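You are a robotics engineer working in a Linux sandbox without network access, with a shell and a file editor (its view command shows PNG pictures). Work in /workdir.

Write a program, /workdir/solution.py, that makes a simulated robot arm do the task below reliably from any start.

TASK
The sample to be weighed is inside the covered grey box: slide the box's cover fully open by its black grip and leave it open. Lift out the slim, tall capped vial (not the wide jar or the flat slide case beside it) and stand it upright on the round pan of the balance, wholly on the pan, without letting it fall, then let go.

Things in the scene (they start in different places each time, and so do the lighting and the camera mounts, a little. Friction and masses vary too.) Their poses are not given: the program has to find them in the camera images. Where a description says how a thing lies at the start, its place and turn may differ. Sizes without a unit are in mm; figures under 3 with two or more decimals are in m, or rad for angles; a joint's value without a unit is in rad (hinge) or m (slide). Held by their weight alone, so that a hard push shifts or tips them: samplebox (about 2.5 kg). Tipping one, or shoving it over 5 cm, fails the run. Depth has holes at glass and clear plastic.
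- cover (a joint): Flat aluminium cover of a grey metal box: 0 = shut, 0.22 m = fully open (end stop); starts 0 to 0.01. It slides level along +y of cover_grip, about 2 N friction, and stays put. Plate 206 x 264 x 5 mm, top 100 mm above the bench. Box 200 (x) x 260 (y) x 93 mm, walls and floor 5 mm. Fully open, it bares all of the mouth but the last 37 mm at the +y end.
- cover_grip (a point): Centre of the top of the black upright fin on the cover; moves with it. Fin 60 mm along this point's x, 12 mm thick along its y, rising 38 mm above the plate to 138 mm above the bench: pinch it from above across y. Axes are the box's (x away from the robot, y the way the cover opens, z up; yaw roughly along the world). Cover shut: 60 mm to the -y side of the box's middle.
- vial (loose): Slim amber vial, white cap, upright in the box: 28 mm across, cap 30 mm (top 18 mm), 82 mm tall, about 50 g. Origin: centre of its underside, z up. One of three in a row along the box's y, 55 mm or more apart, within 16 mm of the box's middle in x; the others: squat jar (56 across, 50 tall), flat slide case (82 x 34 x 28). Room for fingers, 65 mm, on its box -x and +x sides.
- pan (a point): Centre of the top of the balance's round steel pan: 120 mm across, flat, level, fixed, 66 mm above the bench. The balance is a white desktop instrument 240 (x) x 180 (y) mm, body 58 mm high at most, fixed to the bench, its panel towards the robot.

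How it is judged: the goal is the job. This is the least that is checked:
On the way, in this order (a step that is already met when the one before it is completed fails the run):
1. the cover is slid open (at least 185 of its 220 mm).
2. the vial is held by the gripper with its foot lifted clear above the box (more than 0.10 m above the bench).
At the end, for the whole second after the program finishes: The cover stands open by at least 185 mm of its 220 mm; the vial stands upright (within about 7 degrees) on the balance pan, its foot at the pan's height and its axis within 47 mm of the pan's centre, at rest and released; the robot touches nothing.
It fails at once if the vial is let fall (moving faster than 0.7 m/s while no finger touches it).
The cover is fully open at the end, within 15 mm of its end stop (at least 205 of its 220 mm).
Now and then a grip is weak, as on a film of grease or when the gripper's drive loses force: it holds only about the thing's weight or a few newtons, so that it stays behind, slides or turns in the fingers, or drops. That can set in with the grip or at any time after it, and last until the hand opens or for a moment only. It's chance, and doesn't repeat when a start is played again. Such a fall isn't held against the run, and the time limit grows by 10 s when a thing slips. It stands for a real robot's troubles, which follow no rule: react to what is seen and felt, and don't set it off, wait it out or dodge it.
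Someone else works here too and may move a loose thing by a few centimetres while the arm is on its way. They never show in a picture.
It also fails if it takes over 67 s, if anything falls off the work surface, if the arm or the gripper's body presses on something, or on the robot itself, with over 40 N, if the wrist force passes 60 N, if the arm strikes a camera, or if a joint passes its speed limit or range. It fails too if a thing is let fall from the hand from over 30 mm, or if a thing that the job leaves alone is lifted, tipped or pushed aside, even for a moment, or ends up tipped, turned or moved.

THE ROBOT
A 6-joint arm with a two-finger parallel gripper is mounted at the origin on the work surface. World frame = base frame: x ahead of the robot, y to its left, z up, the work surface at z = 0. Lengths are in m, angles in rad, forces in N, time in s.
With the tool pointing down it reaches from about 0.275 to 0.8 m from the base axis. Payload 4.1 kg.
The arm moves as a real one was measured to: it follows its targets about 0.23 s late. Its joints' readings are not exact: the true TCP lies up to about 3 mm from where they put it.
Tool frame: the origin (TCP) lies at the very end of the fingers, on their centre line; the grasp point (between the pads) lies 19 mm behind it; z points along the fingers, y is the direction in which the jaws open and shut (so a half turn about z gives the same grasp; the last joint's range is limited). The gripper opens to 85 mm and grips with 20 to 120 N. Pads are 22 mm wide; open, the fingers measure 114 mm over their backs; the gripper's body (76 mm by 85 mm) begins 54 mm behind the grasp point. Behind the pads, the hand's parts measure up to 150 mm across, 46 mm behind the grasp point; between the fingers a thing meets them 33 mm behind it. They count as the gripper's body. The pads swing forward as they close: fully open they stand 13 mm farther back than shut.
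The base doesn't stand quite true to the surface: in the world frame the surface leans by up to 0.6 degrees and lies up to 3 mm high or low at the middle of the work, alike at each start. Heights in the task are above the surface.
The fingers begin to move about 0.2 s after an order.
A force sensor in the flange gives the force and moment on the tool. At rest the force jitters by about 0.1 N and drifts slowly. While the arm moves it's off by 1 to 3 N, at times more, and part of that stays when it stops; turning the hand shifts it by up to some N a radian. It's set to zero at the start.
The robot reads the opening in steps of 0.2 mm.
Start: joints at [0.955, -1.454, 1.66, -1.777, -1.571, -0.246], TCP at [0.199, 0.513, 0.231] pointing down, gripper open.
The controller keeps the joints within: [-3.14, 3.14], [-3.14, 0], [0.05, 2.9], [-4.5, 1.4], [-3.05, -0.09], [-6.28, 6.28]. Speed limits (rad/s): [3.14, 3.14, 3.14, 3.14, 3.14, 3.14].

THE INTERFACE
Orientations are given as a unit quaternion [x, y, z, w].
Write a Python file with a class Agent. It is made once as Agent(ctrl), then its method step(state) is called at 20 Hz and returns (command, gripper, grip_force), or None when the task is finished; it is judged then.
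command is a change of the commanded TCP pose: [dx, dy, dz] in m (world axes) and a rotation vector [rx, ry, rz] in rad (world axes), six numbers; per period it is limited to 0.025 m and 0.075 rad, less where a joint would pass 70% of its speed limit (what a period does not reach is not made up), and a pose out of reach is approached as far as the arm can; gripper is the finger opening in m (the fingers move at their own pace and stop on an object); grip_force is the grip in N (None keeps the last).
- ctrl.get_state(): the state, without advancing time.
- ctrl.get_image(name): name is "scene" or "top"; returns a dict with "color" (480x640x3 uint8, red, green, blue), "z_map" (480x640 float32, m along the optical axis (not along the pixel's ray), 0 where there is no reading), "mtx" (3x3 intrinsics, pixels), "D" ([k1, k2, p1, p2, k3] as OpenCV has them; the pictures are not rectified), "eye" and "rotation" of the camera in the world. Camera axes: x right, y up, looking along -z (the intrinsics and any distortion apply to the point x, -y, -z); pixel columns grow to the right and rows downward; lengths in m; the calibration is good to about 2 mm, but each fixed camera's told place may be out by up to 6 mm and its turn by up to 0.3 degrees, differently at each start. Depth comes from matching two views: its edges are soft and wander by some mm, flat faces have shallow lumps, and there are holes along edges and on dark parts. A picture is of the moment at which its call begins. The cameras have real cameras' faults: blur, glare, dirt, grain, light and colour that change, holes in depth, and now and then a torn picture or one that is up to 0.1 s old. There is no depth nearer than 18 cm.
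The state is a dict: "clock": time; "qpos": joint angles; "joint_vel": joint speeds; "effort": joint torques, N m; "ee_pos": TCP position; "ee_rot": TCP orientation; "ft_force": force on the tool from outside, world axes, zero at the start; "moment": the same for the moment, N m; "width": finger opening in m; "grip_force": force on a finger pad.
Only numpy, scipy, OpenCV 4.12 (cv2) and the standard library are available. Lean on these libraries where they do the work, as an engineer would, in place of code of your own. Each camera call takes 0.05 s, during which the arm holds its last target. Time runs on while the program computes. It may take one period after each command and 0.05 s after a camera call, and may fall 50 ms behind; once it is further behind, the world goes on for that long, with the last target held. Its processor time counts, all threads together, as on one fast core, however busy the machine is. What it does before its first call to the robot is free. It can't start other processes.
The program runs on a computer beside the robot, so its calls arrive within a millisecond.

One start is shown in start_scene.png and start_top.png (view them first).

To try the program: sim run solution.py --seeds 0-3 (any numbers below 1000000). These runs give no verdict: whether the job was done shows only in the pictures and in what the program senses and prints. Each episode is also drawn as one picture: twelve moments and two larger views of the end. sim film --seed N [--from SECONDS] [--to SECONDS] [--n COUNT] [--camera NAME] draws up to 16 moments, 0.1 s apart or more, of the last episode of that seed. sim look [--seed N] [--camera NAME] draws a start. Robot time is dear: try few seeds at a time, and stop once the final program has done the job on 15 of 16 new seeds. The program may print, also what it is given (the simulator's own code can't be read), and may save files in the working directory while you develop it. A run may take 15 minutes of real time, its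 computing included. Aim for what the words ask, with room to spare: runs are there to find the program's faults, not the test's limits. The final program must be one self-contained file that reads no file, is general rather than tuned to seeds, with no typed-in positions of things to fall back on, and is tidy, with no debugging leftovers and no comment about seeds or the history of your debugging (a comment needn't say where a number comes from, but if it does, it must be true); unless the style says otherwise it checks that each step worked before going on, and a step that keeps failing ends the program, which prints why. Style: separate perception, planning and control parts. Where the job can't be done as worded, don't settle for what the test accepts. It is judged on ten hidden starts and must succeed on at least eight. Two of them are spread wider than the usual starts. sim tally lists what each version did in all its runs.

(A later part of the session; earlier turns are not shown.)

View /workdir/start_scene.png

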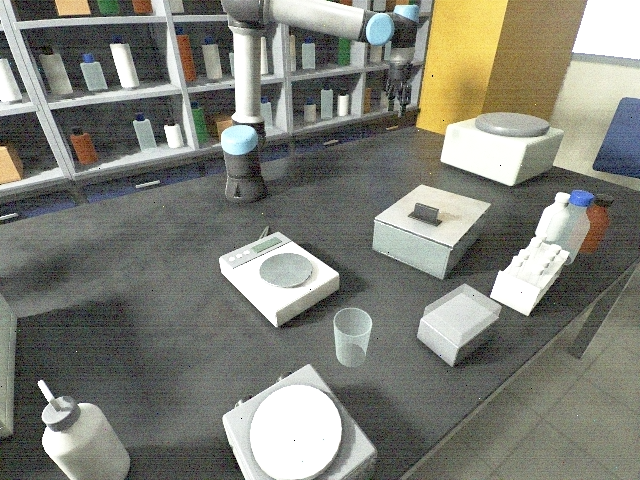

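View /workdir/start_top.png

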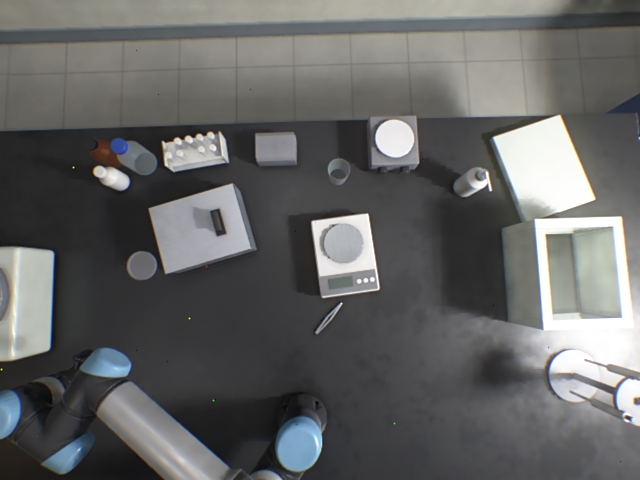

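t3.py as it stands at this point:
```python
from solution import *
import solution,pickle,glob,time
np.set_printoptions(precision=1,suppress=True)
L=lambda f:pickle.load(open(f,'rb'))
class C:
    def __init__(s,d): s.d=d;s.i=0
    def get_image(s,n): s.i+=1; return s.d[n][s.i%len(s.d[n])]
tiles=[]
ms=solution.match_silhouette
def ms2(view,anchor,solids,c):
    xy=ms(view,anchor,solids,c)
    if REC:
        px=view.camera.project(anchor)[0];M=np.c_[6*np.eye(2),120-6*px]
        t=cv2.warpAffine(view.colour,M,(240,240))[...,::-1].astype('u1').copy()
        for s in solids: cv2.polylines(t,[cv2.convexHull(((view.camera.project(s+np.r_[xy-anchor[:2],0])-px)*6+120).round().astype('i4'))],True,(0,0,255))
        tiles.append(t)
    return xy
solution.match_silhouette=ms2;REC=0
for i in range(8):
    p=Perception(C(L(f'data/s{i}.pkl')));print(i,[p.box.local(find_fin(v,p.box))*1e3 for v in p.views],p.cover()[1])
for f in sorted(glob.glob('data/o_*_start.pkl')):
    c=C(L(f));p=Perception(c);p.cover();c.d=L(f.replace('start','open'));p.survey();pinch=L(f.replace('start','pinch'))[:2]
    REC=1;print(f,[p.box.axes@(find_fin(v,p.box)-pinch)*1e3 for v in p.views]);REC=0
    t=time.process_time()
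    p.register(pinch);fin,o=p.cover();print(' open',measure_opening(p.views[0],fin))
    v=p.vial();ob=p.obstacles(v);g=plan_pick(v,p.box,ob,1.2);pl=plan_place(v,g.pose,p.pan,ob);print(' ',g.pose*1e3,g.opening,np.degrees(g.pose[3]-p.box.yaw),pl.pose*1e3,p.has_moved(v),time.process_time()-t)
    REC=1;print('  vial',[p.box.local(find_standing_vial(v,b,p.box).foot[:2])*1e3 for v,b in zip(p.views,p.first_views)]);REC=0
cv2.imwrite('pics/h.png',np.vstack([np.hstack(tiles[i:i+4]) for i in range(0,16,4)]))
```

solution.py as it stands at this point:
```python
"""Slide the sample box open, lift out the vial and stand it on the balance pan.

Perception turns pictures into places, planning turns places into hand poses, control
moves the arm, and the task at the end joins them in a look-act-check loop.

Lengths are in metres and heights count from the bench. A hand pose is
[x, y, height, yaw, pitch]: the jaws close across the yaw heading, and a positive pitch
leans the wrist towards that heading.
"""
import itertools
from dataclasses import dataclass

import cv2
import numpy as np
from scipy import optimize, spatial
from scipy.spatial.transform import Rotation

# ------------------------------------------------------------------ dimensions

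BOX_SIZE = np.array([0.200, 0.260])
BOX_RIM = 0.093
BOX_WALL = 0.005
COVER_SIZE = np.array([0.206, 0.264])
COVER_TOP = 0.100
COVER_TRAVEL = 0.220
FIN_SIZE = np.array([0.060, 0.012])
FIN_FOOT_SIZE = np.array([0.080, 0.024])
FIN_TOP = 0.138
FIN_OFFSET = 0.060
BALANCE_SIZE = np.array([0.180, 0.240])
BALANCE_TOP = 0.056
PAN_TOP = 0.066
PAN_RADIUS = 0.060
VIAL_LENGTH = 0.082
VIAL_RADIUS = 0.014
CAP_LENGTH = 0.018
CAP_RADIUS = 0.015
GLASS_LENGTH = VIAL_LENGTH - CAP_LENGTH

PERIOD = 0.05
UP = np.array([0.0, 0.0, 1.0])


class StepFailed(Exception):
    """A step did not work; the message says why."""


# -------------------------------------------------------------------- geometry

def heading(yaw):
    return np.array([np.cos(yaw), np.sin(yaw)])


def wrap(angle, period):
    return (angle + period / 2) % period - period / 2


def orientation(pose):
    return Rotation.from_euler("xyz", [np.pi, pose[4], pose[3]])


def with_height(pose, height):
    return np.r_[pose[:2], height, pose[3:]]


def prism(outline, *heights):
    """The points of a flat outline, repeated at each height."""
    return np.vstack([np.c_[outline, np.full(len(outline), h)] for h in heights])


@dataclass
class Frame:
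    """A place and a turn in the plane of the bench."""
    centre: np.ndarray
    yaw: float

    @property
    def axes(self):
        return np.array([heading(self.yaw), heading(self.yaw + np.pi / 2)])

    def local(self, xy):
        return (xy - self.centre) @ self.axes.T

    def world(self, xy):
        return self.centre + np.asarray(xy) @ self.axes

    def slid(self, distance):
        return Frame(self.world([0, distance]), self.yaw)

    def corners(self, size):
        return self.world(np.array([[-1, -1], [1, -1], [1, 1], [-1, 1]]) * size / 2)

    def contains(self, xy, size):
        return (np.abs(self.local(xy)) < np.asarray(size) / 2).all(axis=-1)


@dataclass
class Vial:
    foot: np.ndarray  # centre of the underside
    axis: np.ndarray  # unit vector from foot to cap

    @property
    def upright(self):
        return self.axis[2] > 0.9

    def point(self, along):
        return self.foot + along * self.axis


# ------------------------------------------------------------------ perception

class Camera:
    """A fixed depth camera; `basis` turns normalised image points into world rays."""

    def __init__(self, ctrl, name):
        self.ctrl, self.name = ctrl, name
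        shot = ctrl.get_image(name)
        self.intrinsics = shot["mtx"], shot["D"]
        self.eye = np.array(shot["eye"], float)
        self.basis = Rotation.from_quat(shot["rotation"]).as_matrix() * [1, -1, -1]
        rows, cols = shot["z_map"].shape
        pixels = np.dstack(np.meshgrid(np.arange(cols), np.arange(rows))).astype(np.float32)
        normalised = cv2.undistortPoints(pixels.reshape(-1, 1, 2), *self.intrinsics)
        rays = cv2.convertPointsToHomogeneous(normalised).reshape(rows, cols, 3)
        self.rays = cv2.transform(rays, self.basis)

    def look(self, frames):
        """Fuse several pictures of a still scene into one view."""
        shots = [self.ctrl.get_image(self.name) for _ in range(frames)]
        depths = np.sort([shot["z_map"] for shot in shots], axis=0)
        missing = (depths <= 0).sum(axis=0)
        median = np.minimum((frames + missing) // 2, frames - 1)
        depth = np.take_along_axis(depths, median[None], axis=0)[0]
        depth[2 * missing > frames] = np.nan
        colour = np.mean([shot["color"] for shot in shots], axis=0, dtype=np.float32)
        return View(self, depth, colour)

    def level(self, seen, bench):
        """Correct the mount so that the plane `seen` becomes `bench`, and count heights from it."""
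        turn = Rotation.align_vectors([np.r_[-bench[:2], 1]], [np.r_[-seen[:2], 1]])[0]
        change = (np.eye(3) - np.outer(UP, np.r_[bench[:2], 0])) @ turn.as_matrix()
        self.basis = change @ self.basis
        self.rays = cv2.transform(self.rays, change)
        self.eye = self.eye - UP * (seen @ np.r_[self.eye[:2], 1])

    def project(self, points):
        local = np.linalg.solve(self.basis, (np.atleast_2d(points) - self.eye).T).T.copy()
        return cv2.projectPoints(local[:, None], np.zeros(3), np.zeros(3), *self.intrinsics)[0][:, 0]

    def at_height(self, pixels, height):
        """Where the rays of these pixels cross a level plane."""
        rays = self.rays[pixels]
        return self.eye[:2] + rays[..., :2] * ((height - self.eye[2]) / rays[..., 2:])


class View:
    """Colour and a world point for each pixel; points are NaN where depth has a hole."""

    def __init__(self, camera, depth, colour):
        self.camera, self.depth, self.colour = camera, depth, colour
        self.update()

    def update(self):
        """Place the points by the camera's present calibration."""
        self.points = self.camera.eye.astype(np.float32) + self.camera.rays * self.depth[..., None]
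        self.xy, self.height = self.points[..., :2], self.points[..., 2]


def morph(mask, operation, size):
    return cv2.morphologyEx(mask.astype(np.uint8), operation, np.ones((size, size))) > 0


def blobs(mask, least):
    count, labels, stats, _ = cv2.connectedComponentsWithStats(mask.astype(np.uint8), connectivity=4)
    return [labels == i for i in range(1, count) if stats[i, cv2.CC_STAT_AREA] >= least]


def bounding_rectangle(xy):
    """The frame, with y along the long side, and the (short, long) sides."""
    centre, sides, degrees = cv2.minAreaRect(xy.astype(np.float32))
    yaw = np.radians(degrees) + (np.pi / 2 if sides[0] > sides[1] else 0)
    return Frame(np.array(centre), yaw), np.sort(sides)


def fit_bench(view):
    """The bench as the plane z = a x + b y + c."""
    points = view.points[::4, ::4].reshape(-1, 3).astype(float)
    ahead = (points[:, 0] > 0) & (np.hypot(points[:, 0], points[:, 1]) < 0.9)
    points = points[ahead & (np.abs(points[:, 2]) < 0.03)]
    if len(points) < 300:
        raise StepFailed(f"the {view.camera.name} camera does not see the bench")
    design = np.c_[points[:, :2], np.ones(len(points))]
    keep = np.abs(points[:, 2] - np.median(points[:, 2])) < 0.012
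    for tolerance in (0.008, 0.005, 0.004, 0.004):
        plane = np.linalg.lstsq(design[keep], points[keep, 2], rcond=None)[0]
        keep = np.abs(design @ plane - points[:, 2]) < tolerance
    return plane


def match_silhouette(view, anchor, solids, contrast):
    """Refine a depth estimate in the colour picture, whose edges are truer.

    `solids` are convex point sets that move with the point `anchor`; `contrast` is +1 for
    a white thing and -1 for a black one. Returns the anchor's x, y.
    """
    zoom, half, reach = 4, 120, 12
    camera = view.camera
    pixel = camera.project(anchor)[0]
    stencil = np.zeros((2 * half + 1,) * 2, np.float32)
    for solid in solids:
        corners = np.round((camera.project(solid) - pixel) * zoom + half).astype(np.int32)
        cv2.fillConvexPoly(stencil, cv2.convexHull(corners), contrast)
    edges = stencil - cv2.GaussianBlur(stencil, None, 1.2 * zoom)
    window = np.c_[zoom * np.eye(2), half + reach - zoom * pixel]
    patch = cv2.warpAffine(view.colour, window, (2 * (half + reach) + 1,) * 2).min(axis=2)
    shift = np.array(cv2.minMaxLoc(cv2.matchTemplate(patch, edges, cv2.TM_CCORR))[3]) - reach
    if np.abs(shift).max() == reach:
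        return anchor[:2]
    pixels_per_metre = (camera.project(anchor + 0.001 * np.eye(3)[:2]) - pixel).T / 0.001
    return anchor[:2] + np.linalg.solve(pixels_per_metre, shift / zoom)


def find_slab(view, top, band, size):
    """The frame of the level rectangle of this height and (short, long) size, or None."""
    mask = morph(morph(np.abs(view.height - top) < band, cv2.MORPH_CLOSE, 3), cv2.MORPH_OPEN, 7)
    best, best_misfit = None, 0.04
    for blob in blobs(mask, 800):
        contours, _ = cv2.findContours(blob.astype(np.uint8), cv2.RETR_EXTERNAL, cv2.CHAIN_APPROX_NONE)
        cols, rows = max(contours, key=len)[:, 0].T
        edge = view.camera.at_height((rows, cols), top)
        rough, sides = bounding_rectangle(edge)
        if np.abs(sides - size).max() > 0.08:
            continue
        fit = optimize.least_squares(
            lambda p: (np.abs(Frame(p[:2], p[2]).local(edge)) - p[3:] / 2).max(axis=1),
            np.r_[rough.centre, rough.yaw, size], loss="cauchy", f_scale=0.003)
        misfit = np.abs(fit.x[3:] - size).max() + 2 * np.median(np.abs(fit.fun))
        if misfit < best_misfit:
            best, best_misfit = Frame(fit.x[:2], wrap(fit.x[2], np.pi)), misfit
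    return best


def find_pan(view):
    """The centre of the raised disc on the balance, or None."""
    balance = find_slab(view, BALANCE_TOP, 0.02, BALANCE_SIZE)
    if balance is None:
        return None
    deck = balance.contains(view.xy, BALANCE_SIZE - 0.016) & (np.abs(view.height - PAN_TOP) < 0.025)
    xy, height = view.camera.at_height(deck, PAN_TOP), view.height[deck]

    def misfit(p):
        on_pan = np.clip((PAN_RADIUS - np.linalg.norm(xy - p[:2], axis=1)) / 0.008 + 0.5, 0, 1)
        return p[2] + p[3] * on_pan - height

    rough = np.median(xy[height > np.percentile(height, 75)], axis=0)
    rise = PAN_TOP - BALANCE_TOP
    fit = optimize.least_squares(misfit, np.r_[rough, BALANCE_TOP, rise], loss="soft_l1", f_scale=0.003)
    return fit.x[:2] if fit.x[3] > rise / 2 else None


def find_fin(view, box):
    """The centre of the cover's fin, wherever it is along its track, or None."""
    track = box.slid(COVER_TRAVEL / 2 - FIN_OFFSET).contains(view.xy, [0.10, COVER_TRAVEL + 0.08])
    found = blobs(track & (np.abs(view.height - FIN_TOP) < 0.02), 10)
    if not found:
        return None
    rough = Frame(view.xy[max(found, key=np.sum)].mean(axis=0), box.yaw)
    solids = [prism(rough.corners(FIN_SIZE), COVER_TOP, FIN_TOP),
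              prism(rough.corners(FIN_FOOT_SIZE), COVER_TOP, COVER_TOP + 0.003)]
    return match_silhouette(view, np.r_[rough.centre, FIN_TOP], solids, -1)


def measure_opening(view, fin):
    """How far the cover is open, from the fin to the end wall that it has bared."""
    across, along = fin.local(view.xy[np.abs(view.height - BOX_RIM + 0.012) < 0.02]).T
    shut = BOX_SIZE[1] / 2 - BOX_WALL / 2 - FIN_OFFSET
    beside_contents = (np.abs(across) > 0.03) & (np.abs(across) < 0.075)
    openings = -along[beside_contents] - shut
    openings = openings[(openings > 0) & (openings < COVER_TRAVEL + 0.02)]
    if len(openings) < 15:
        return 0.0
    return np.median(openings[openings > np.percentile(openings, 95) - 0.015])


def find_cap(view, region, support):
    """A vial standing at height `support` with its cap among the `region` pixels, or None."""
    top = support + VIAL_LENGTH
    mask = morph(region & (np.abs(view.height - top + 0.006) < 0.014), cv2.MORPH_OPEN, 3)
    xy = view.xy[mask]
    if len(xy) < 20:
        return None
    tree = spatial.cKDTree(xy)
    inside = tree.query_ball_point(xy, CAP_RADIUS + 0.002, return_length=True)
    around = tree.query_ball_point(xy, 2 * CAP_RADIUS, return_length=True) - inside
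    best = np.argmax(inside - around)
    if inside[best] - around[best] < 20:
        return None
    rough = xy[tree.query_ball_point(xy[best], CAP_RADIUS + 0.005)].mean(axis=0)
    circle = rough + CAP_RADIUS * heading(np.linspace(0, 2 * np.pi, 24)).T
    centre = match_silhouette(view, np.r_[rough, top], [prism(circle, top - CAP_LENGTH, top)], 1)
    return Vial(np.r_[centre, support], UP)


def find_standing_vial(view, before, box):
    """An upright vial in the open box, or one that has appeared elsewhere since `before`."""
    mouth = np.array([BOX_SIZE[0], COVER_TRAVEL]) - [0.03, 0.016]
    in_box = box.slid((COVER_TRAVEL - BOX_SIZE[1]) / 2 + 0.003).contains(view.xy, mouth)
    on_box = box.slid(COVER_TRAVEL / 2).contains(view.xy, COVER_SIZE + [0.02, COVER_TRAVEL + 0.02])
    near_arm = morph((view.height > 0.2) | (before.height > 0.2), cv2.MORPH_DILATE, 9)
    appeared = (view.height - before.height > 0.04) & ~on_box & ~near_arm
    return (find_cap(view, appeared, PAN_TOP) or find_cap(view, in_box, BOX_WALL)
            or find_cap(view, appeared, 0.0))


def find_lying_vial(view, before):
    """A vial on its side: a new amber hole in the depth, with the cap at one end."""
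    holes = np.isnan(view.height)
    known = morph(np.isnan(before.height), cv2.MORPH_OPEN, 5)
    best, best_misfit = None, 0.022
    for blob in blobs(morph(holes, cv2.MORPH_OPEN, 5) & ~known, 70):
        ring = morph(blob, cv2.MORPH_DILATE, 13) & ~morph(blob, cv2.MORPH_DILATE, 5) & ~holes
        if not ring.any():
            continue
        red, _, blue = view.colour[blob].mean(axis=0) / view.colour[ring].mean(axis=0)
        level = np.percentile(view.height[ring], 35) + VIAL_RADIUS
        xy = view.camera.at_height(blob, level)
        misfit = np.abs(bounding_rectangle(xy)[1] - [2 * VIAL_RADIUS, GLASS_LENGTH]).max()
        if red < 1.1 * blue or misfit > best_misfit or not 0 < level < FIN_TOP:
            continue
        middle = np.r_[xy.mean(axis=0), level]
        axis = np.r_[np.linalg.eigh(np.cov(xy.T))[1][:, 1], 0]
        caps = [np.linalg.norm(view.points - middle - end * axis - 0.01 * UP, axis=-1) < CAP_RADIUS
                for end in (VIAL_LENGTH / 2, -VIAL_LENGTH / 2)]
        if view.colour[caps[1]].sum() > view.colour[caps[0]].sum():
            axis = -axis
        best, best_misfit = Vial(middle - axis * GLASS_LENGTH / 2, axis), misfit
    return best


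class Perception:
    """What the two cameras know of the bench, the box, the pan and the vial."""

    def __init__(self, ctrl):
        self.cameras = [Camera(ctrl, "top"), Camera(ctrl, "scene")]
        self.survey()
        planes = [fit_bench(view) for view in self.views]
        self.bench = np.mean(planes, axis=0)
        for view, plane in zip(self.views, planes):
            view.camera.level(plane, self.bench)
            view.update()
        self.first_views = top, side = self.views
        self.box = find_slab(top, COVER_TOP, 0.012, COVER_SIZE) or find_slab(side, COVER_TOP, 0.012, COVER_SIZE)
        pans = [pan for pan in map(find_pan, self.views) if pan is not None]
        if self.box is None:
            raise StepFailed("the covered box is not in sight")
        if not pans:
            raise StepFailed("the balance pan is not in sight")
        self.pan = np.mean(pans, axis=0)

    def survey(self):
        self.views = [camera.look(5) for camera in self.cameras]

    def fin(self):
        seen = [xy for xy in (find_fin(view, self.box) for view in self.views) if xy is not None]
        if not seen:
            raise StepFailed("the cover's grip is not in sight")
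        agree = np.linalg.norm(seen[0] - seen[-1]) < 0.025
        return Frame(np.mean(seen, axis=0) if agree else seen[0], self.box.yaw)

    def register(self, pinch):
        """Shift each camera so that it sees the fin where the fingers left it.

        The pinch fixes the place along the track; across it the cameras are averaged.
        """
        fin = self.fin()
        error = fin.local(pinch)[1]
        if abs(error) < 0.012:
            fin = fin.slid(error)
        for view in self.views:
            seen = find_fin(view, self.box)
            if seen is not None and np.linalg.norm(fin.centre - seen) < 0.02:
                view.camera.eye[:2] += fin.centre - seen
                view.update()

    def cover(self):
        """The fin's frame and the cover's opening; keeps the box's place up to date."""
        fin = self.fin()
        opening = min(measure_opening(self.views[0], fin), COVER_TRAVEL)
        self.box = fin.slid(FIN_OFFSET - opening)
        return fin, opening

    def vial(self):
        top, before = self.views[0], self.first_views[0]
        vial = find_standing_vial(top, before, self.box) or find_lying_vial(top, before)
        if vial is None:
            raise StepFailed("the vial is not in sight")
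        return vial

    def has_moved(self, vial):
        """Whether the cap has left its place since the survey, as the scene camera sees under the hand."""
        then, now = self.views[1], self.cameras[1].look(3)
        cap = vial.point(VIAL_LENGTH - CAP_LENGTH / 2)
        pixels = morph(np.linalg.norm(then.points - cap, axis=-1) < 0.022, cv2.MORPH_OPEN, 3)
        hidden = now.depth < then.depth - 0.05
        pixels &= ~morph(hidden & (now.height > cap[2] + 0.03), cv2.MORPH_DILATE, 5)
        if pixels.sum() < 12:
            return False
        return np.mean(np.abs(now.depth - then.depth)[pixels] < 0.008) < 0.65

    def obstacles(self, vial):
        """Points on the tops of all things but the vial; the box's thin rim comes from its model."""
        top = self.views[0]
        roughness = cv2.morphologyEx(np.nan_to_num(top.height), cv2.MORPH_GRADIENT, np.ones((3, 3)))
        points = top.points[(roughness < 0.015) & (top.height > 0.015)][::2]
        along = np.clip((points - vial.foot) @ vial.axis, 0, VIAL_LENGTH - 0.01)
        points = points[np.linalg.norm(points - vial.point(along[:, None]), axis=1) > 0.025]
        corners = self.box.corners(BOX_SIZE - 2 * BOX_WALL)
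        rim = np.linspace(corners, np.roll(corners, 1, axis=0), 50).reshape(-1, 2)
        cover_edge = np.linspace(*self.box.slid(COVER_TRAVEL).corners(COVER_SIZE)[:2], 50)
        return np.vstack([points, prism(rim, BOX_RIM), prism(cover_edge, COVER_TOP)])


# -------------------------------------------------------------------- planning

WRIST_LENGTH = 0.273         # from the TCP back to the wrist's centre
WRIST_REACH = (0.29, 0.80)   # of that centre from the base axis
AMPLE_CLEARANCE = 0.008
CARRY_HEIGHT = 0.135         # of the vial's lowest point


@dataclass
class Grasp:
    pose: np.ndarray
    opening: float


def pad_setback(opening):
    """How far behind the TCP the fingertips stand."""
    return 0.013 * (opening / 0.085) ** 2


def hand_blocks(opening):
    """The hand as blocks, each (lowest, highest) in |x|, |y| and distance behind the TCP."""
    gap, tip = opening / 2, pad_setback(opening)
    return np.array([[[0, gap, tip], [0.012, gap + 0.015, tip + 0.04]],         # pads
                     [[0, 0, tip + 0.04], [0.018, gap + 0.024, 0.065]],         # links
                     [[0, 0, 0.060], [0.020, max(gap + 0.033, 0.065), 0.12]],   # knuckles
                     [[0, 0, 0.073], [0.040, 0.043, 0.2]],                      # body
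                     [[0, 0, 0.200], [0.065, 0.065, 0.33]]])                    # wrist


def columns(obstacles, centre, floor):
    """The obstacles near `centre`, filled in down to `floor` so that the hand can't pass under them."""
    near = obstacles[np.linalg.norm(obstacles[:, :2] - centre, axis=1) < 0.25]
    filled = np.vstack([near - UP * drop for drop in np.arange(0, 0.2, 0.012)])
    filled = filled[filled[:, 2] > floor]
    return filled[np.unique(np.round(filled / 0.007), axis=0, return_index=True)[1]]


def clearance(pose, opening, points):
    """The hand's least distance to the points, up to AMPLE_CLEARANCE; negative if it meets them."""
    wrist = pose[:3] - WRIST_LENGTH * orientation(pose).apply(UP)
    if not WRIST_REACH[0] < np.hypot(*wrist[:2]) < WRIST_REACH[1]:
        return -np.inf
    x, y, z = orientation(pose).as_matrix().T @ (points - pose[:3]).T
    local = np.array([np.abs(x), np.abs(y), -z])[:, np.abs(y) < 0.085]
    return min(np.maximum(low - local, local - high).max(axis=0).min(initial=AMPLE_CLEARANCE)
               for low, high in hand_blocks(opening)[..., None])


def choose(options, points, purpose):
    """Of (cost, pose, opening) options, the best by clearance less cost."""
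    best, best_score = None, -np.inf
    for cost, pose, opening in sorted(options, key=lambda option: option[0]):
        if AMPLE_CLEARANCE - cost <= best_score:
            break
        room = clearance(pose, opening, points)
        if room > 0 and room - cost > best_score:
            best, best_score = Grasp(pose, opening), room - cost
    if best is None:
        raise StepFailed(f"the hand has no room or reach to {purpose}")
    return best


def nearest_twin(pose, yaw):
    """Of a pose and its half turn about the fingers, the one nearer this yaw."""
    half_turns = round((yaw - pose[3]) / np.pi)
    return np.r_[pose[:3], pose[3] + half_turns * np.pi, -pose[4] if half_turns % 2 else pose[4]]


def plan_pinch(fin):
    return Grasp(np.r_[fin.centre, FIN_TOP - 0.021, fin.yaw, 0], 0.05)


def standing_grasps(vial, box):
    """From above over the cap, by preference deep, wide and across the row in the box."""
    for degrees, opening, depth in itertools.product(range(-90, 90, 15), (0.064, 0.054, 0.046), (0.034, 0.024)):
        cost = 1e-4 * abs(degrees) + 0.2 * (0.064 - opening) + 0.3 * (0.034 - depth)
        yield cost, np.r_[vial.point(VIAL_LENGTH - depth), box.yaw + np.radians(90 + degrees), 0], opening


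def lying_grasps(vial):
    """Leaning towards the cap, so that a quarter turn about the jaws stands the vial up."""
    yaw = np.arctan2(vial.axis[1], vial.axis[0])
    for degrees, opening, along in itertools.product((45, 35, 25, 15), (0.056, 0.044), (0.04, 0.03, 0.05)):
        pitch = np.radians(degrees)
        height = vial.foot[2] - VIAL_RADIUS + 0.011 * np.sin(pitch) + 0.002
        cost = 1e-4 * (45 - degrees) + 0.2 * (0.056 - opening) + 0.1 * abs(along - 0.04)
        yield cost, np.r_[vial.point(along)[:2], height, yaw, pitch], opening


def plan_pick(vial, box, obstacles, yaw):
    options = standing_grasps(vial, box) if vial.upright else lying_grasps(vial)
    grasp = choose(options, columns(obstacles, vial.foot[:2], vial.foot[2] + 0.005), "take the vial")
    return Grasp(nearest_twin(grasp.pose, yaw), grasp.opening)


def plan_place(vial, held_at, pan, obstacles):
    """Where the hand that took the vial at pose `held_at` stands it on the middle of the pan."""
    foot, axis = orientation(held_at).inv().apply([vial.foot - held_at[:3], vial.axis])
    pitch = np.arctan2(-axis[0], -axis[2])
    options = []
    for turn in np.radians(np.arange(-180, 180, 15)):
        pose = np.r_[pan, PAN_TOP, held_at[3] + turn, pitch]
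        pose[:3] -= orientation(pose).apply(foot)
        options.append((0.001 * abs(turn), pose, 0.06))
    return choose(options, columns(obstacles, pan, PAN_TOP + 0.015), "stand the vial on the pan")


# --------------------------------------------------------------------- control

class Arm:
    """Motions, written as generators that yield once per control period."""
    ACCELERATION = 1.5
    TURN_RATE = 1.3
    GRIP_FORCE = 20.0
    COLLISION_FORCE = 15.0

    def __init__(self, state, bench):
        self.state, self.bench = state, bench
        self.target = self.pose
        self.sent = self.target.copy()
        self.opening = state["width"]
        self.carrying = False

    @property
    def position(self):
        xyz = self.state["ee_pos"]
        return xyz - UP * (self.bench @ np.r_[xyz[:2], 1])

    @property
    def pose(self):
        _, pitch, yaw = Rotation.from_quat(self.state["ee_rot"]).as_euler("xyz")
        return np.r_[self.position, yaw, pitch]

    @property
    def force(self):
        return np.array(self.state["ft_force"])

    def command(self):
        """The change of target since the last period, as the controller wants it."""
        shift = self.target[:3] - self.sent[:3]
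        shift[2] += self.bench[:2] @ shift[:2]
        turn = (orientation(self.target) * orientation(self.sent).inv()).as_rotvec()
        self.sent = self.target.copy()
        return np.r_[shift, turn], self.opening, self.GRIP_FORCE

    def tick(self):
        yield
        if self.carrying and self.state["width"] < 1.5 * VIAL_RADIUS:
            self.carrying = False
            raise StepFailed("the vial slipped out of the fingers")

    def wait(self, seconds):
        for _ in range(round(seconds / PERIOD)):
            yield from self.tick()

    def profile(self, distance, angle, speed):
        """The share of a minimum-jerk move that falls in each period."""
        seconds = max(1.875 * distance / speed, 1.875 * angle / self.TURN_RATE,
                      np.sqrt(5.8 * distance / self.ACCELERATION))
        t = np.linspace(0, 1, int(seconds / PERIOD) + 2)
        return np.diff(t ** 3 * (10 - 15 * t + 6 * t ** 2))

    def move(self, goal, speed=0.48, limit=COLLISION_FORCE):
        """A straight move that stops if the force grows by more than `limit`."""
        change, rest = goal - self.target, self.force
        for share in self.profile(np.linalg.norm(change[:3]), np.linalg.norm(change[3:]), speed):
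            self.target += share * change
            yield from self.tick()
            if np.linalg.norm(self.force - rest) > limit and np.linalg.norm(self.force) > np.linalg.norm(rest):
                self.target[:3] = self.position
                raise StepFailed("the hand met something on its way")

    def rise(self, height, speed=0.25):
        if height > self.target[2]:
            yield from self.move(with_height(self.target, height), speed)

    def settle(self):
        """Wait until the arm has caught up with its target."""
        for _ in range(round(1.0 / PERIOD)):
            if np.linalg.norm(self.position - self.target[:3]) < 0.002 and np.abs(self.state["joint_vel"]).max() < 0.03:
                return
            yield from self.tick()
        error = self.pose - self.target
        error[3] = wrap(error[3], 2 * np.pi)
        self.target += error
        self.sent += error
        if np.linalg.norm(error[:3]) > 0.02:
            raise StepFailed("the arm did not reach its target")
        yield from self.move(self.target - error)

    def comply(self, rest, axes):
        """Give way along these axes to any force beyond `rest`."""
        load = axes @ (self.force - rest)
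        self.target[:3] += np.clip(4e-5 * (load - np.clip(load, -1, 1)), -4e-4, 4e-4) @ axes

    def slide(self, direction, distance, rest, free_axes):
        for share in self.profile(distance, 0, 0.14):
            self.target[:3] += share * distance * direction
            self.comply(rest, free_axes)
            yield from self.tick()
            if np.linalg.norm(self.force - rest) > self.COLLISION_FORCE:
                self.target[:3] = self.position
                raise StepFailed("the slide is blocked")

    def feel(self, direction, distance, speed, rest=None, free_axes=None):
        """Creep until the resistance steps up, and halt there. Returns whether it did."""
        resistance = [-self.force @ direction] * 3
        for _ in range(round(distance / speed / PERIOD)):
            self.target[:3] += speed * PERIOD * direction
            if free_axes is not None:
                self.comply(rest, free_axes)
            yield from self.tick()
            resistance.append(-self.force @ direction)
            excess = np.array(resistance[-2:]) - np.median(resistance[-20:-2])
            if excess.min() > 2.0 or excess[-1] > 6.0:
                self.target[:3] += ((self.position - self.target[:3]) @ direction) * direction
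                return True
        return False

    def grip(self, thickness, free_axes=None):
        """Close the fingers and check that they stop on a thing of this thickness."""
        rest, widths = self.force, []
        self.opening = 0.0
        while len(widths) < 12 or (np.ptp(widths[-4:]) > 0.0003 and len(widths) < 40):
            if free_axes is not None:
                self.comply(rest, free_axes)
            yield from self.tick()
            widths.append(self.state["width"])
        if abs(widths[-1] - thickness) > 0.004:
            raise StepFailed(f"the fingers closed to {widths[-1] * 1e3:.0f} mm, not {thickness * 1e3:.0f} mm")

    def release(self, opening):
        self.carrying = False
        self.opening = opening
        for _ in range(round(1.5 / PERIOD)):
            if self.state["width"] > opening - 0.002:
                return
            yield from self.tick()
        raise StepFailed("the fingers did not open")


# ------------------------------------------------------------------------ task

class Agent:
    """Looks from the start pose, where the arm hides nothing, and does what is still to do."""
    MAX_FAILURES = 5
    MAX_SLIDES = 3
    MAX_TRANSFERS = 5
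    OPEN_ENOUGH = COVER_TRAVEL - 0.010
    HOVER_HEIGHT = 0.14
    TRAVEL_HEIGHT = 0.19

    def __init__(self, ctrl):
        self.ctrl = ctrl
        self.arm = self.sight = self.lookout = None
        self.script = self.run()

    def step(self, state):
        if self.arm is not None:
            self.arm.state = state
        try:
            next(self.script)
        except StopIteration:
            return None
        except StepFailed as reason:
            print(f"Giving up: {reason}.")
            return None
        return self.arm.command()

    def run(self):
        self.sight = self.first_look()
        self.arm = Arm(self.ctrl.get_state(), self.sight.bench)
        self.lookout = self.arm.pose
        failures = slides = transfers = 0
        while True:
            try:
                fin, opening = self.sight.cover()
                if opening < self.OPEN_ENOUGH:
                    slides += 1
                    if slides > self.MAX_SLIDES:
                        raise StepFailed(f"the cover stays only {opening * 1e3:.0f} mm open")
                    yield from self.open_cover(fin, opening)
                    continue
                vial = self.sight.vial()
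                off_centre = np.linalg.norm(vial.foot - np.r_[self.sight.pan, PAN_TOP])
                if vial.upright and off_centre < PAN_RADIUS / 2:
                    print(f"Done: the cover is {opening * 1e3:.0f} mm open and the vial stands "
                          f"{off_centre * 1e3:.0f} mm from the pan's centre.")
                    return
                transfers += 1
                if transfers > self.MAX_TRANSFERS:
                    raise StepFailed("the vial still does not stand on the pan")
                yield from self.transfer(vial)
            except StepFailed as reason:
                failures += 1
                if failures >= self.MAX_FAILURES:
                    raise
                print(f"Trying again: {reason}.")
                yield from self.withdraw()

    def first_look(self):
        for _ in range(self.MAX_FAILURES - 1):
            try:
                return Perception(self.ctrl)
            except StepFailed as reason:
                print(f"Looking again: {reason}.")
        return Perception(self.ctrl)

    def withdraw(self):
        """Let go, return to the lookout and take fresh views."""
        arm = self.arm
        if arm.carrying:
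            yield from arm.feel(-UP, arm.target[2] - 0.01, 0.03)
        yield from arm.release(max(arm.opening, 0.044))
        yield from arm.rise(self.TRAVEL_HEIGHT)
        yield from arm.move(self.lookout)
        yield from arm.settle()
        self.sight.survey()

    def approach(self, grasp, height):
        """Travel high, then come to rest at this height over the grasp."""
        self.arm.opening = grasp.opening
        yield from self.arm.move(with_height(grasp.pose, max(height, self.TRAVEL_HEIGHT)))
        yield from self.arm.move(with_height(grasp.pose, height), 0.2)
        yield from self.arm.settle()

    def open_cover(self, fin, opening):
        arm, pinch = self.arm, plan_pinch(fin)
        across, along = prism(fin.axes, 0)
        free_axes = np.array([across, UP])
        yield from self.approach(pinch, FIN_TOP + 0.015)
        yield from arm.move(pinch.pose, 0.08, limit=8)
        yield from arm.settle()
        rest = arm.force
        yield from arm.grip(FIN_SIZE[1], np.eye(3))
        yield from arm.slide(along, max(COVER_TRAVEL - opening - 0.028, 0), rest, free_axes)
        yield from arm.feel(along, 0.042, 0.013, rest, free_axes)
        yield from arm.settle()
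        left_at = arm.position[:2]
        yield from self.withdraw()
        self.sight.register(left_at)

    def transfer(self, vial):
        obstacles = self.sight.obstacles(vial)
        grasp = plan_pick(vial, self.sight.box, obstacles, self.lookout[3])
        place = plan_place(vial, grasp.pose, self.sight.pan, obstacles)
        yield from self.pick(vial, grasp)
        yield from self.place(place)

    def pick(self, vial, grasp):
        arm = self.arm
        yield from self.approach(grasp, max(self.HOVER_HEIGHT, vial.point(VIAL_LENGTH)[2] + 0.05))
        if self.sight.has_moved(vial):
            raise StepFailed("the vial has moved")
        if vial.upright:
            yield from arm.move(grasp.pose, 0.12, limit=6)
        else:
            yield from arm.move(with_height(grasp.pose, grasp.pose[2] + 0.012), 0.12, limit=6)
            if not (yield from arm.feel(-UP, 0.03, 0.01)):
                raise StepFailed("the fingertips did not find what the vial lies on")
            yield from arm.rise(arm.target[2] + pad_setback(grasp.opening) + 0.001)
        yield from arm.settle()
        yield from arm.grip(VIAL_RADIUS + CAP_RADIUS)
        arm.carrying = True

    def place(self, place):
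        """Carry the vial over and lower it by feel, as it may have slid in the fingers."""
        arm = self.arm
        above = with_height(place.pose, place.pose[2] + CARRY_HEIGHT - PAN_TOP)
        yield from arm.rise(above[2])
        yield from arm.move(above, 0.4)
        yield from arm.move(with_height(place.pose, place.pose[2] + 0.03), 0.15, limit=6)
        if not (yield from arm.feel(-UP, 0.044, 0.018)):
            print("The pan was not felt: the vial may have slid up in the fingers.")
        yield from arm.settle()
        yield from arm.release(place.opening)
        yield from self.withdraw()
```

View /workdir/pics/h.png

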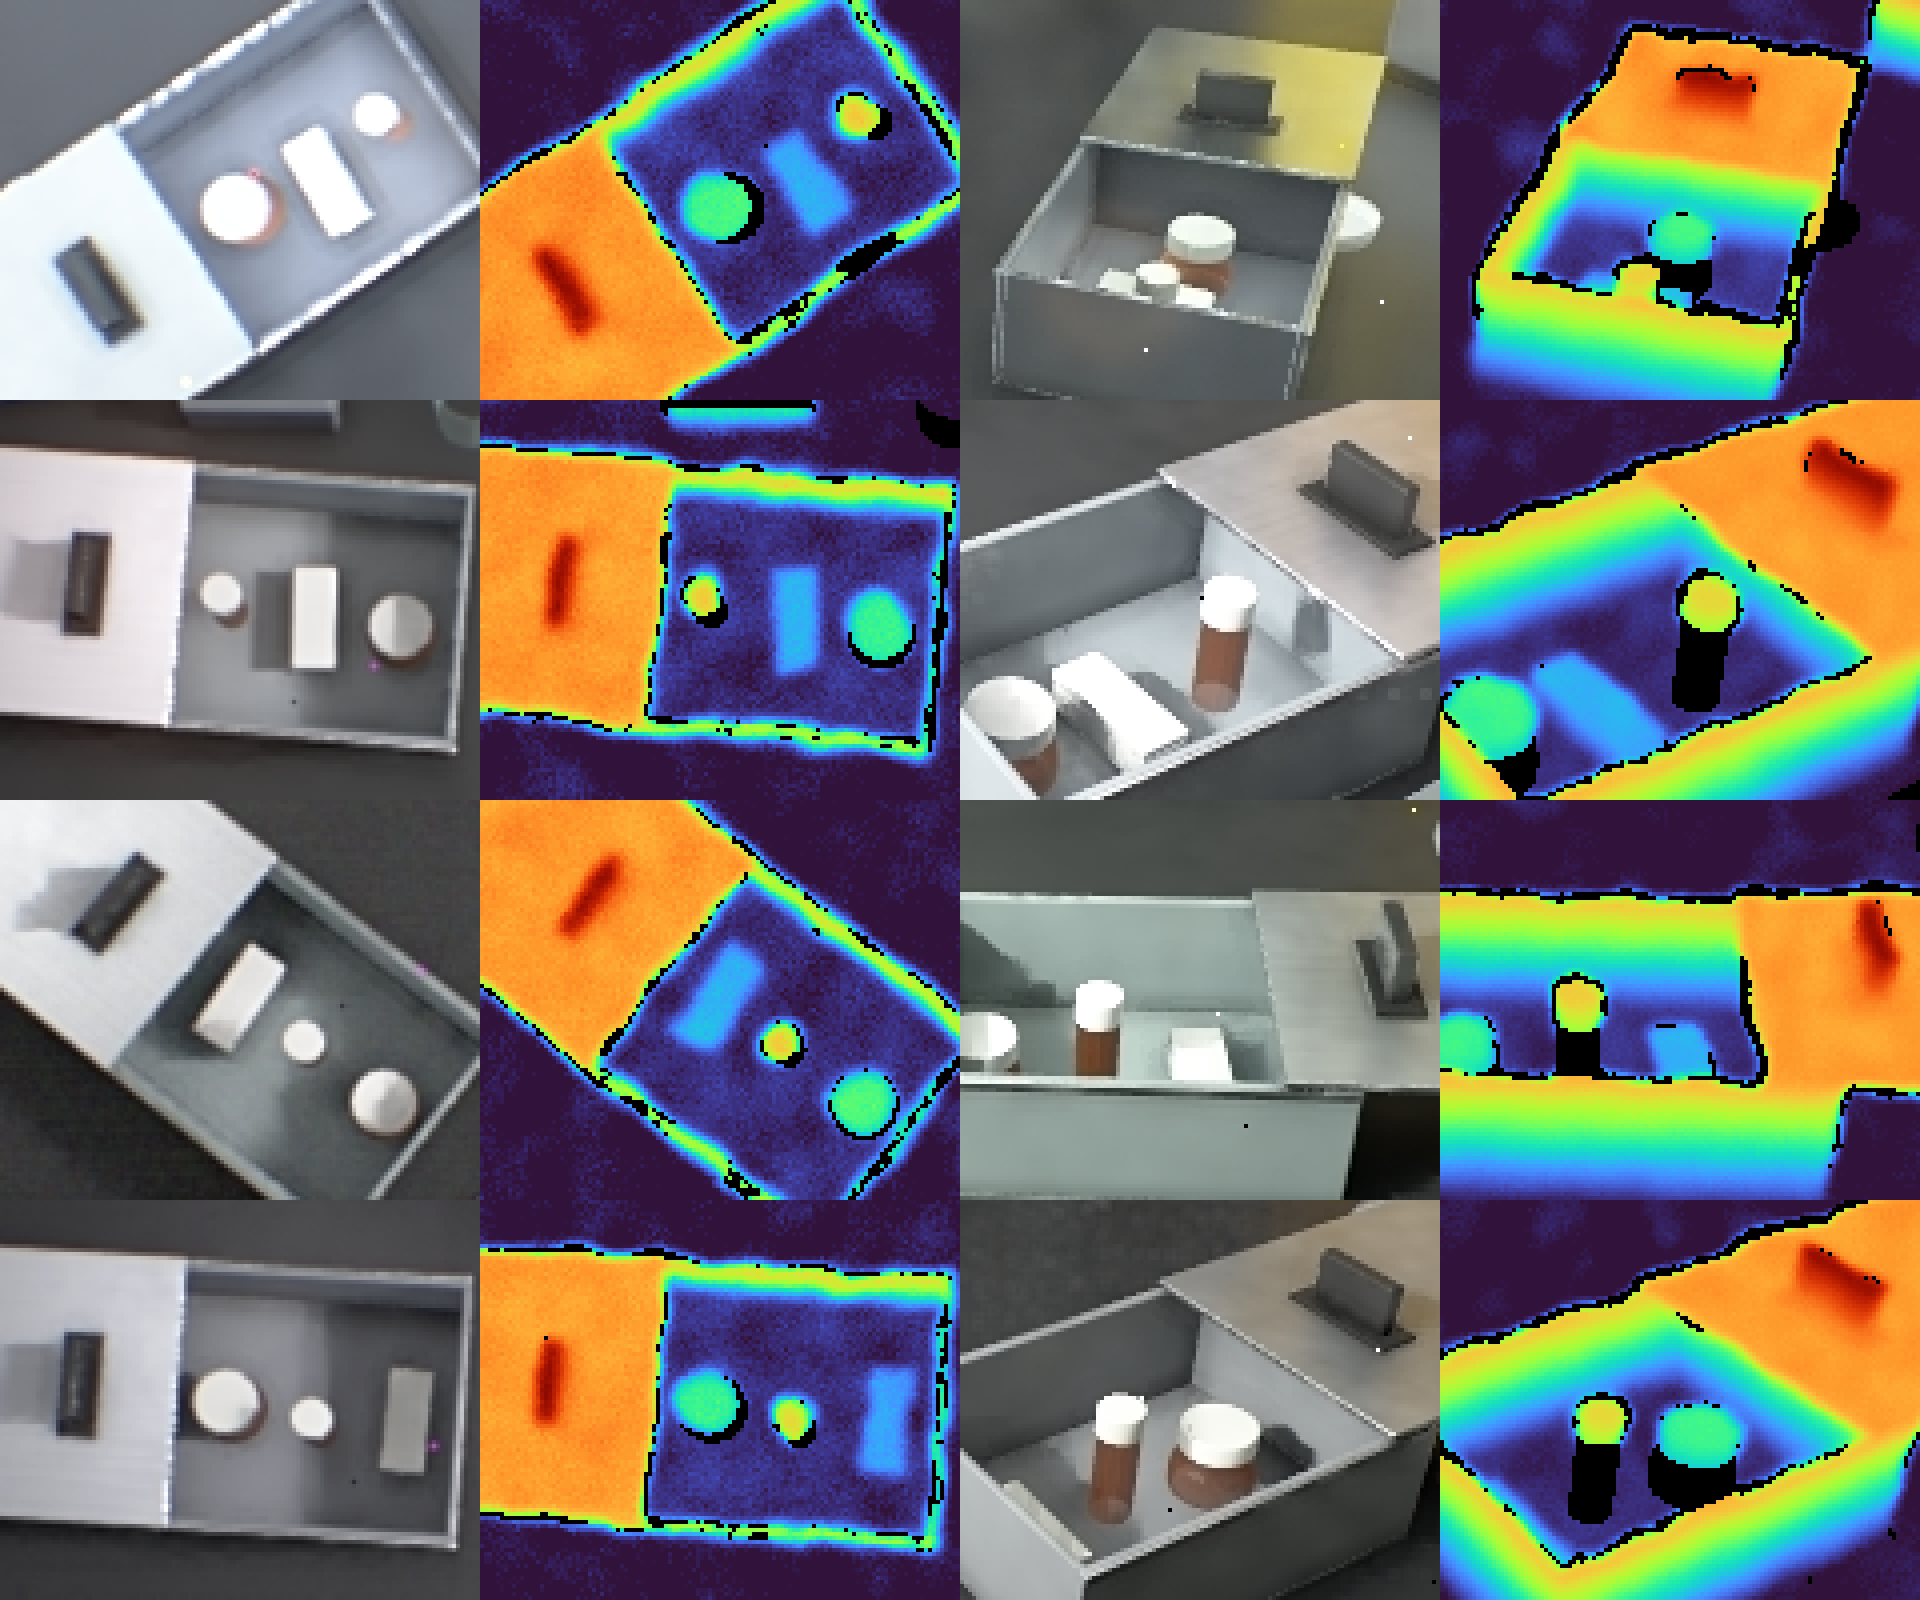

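```bash
cd /workdir; python3 - <<'E'
s=open('solution.py').read()
a=s.index("def measure_opening");b=s.index("def find_cap")
s=s[:a]+'''def track_box(views, box):
    """The box's frame anew, from the end wall that the cover moves away from."""
    xy = np.vstack([view.xy[(view.height > 0.04) & (view.height < 0.08)] for view in views])
    across, along = box.slid(-BOX_SIZE[1] / 2).local(xy).T
    wall = (np.abs(across) > 0.045) & (np.abs(across) < 0.08) & (along > -0.025) & (along < 0.05)
    if wall.sum() < 10:
        raise StepFailed("the end of the box is not in sight")
    return box.slid(np.median(along[wall]))


'''+s[b:]
s=s.replace('''        opening = min(measure_opening(self.views[0], fin), COVER_TRAVEL)
        self.box = fin.slid(FIN_OFFSET - opening)
''','''        opening = np.clip(track_box(self.views, self.box).local(fin.centre)[1] + FIN_OFFSET, 0, COVER_TRAVEL)
        self.box = fin.slid(FIN_OFFSET - opening)
''')
open('solution.py','w').write(s)
s=open('t3.py').read()
s=s.replace("measure_opening(p.views[0],fin)","[track_box(v,p.box).local(fin.centre)[1]+.06 for v in (p.views,p.views[:1],p.views[1:])]").replace("p.cover()[1])","track_box(p.views,p.box).local(p.fin().centre)[1]+.06)")
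open('t3.py','w').write(s)
E
python3 t3.py
```

View /workdir/pics/h.png

```text
0 [array([  0.1, -59.5]), array([ -1.9, -67.4])] 0.008949465700985579
1 [array([ -0.5, -58.2]), array([ -6.2, -71. ])] 0.005086410941384588
2 [array([ -0.5, -58.3]), array([ -1.6, -63.2])] 0.0021214511741947037
3 [array([  0.6, -59.1]), array([ -0.8, -59.3])] -0.0014555393031676703
4 [array([  2. , -58.9]), array([  3.5, -60.6])] 0.004994349602989584
5 [array([ -0.9, -57.9]), array([  0.8, -58.1])] -0.0005437263990960978
6 [array([ -1. , -59.8]), array([ -0.8, -62.1])] 0.008696778017836866
7 [array([  0.8, -56.5]), array([  9.8, -56.1])] -0.0004109940353536831
data/o_40454_start.pkl [array([-2.7,  9.5]), array([-6.8, -1.9])]
 open [np.float64(0.21479881993228145), np.float64(0.21639703452291775), np.float64(0.21474061897558186)]
  [ 500.4  186.    53.  2155.9    0. ] 0.064 90.0 [ 576.4 -390.8  114.  2155.9    0. ] False 0.20028996799999987
  vial [array([ -3.2, -83.4]), array([ -0.6, -80.9])]
data/o_40562_start.pkl [array([0.2, 1.8]), array([ 0.4, -1.3])]
 open [np.float64(0.2156106129383241), np.float64(0.2140851203372704), np.float64(0.2156500778086445)]
  [ 640.8   79.3   53.  1494.3    0. ] 0.064 90.0 [ 469.5 -313.3  114.  1494.3    0. ] False 0.1928836930000002
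  vial [array([ 5.7, 55.6]), array([-610. ,    8.6])]
data/o_41601_start.pkl [array([-3.3,  7. ]), array([-2.6,  0.4])]
Traceback (most recent call last):
  File "/workdir/t3.py", line 25, in <module>
    p.register(pinch);fin,o=p.cover();print(' open',[track_box(v,p.box).local(fin.centre)[1]+.06 for v in (p.views,p.views[:1],p.views[1:])])
                                                     ~~~~~~~~~^^^^^^^^^
  File "/workdir/solution.py", line 279, in track_box
    raise StepFailed("the end of the box is not in sight")
solution.StepFailed: the end of the box is not in sight
```

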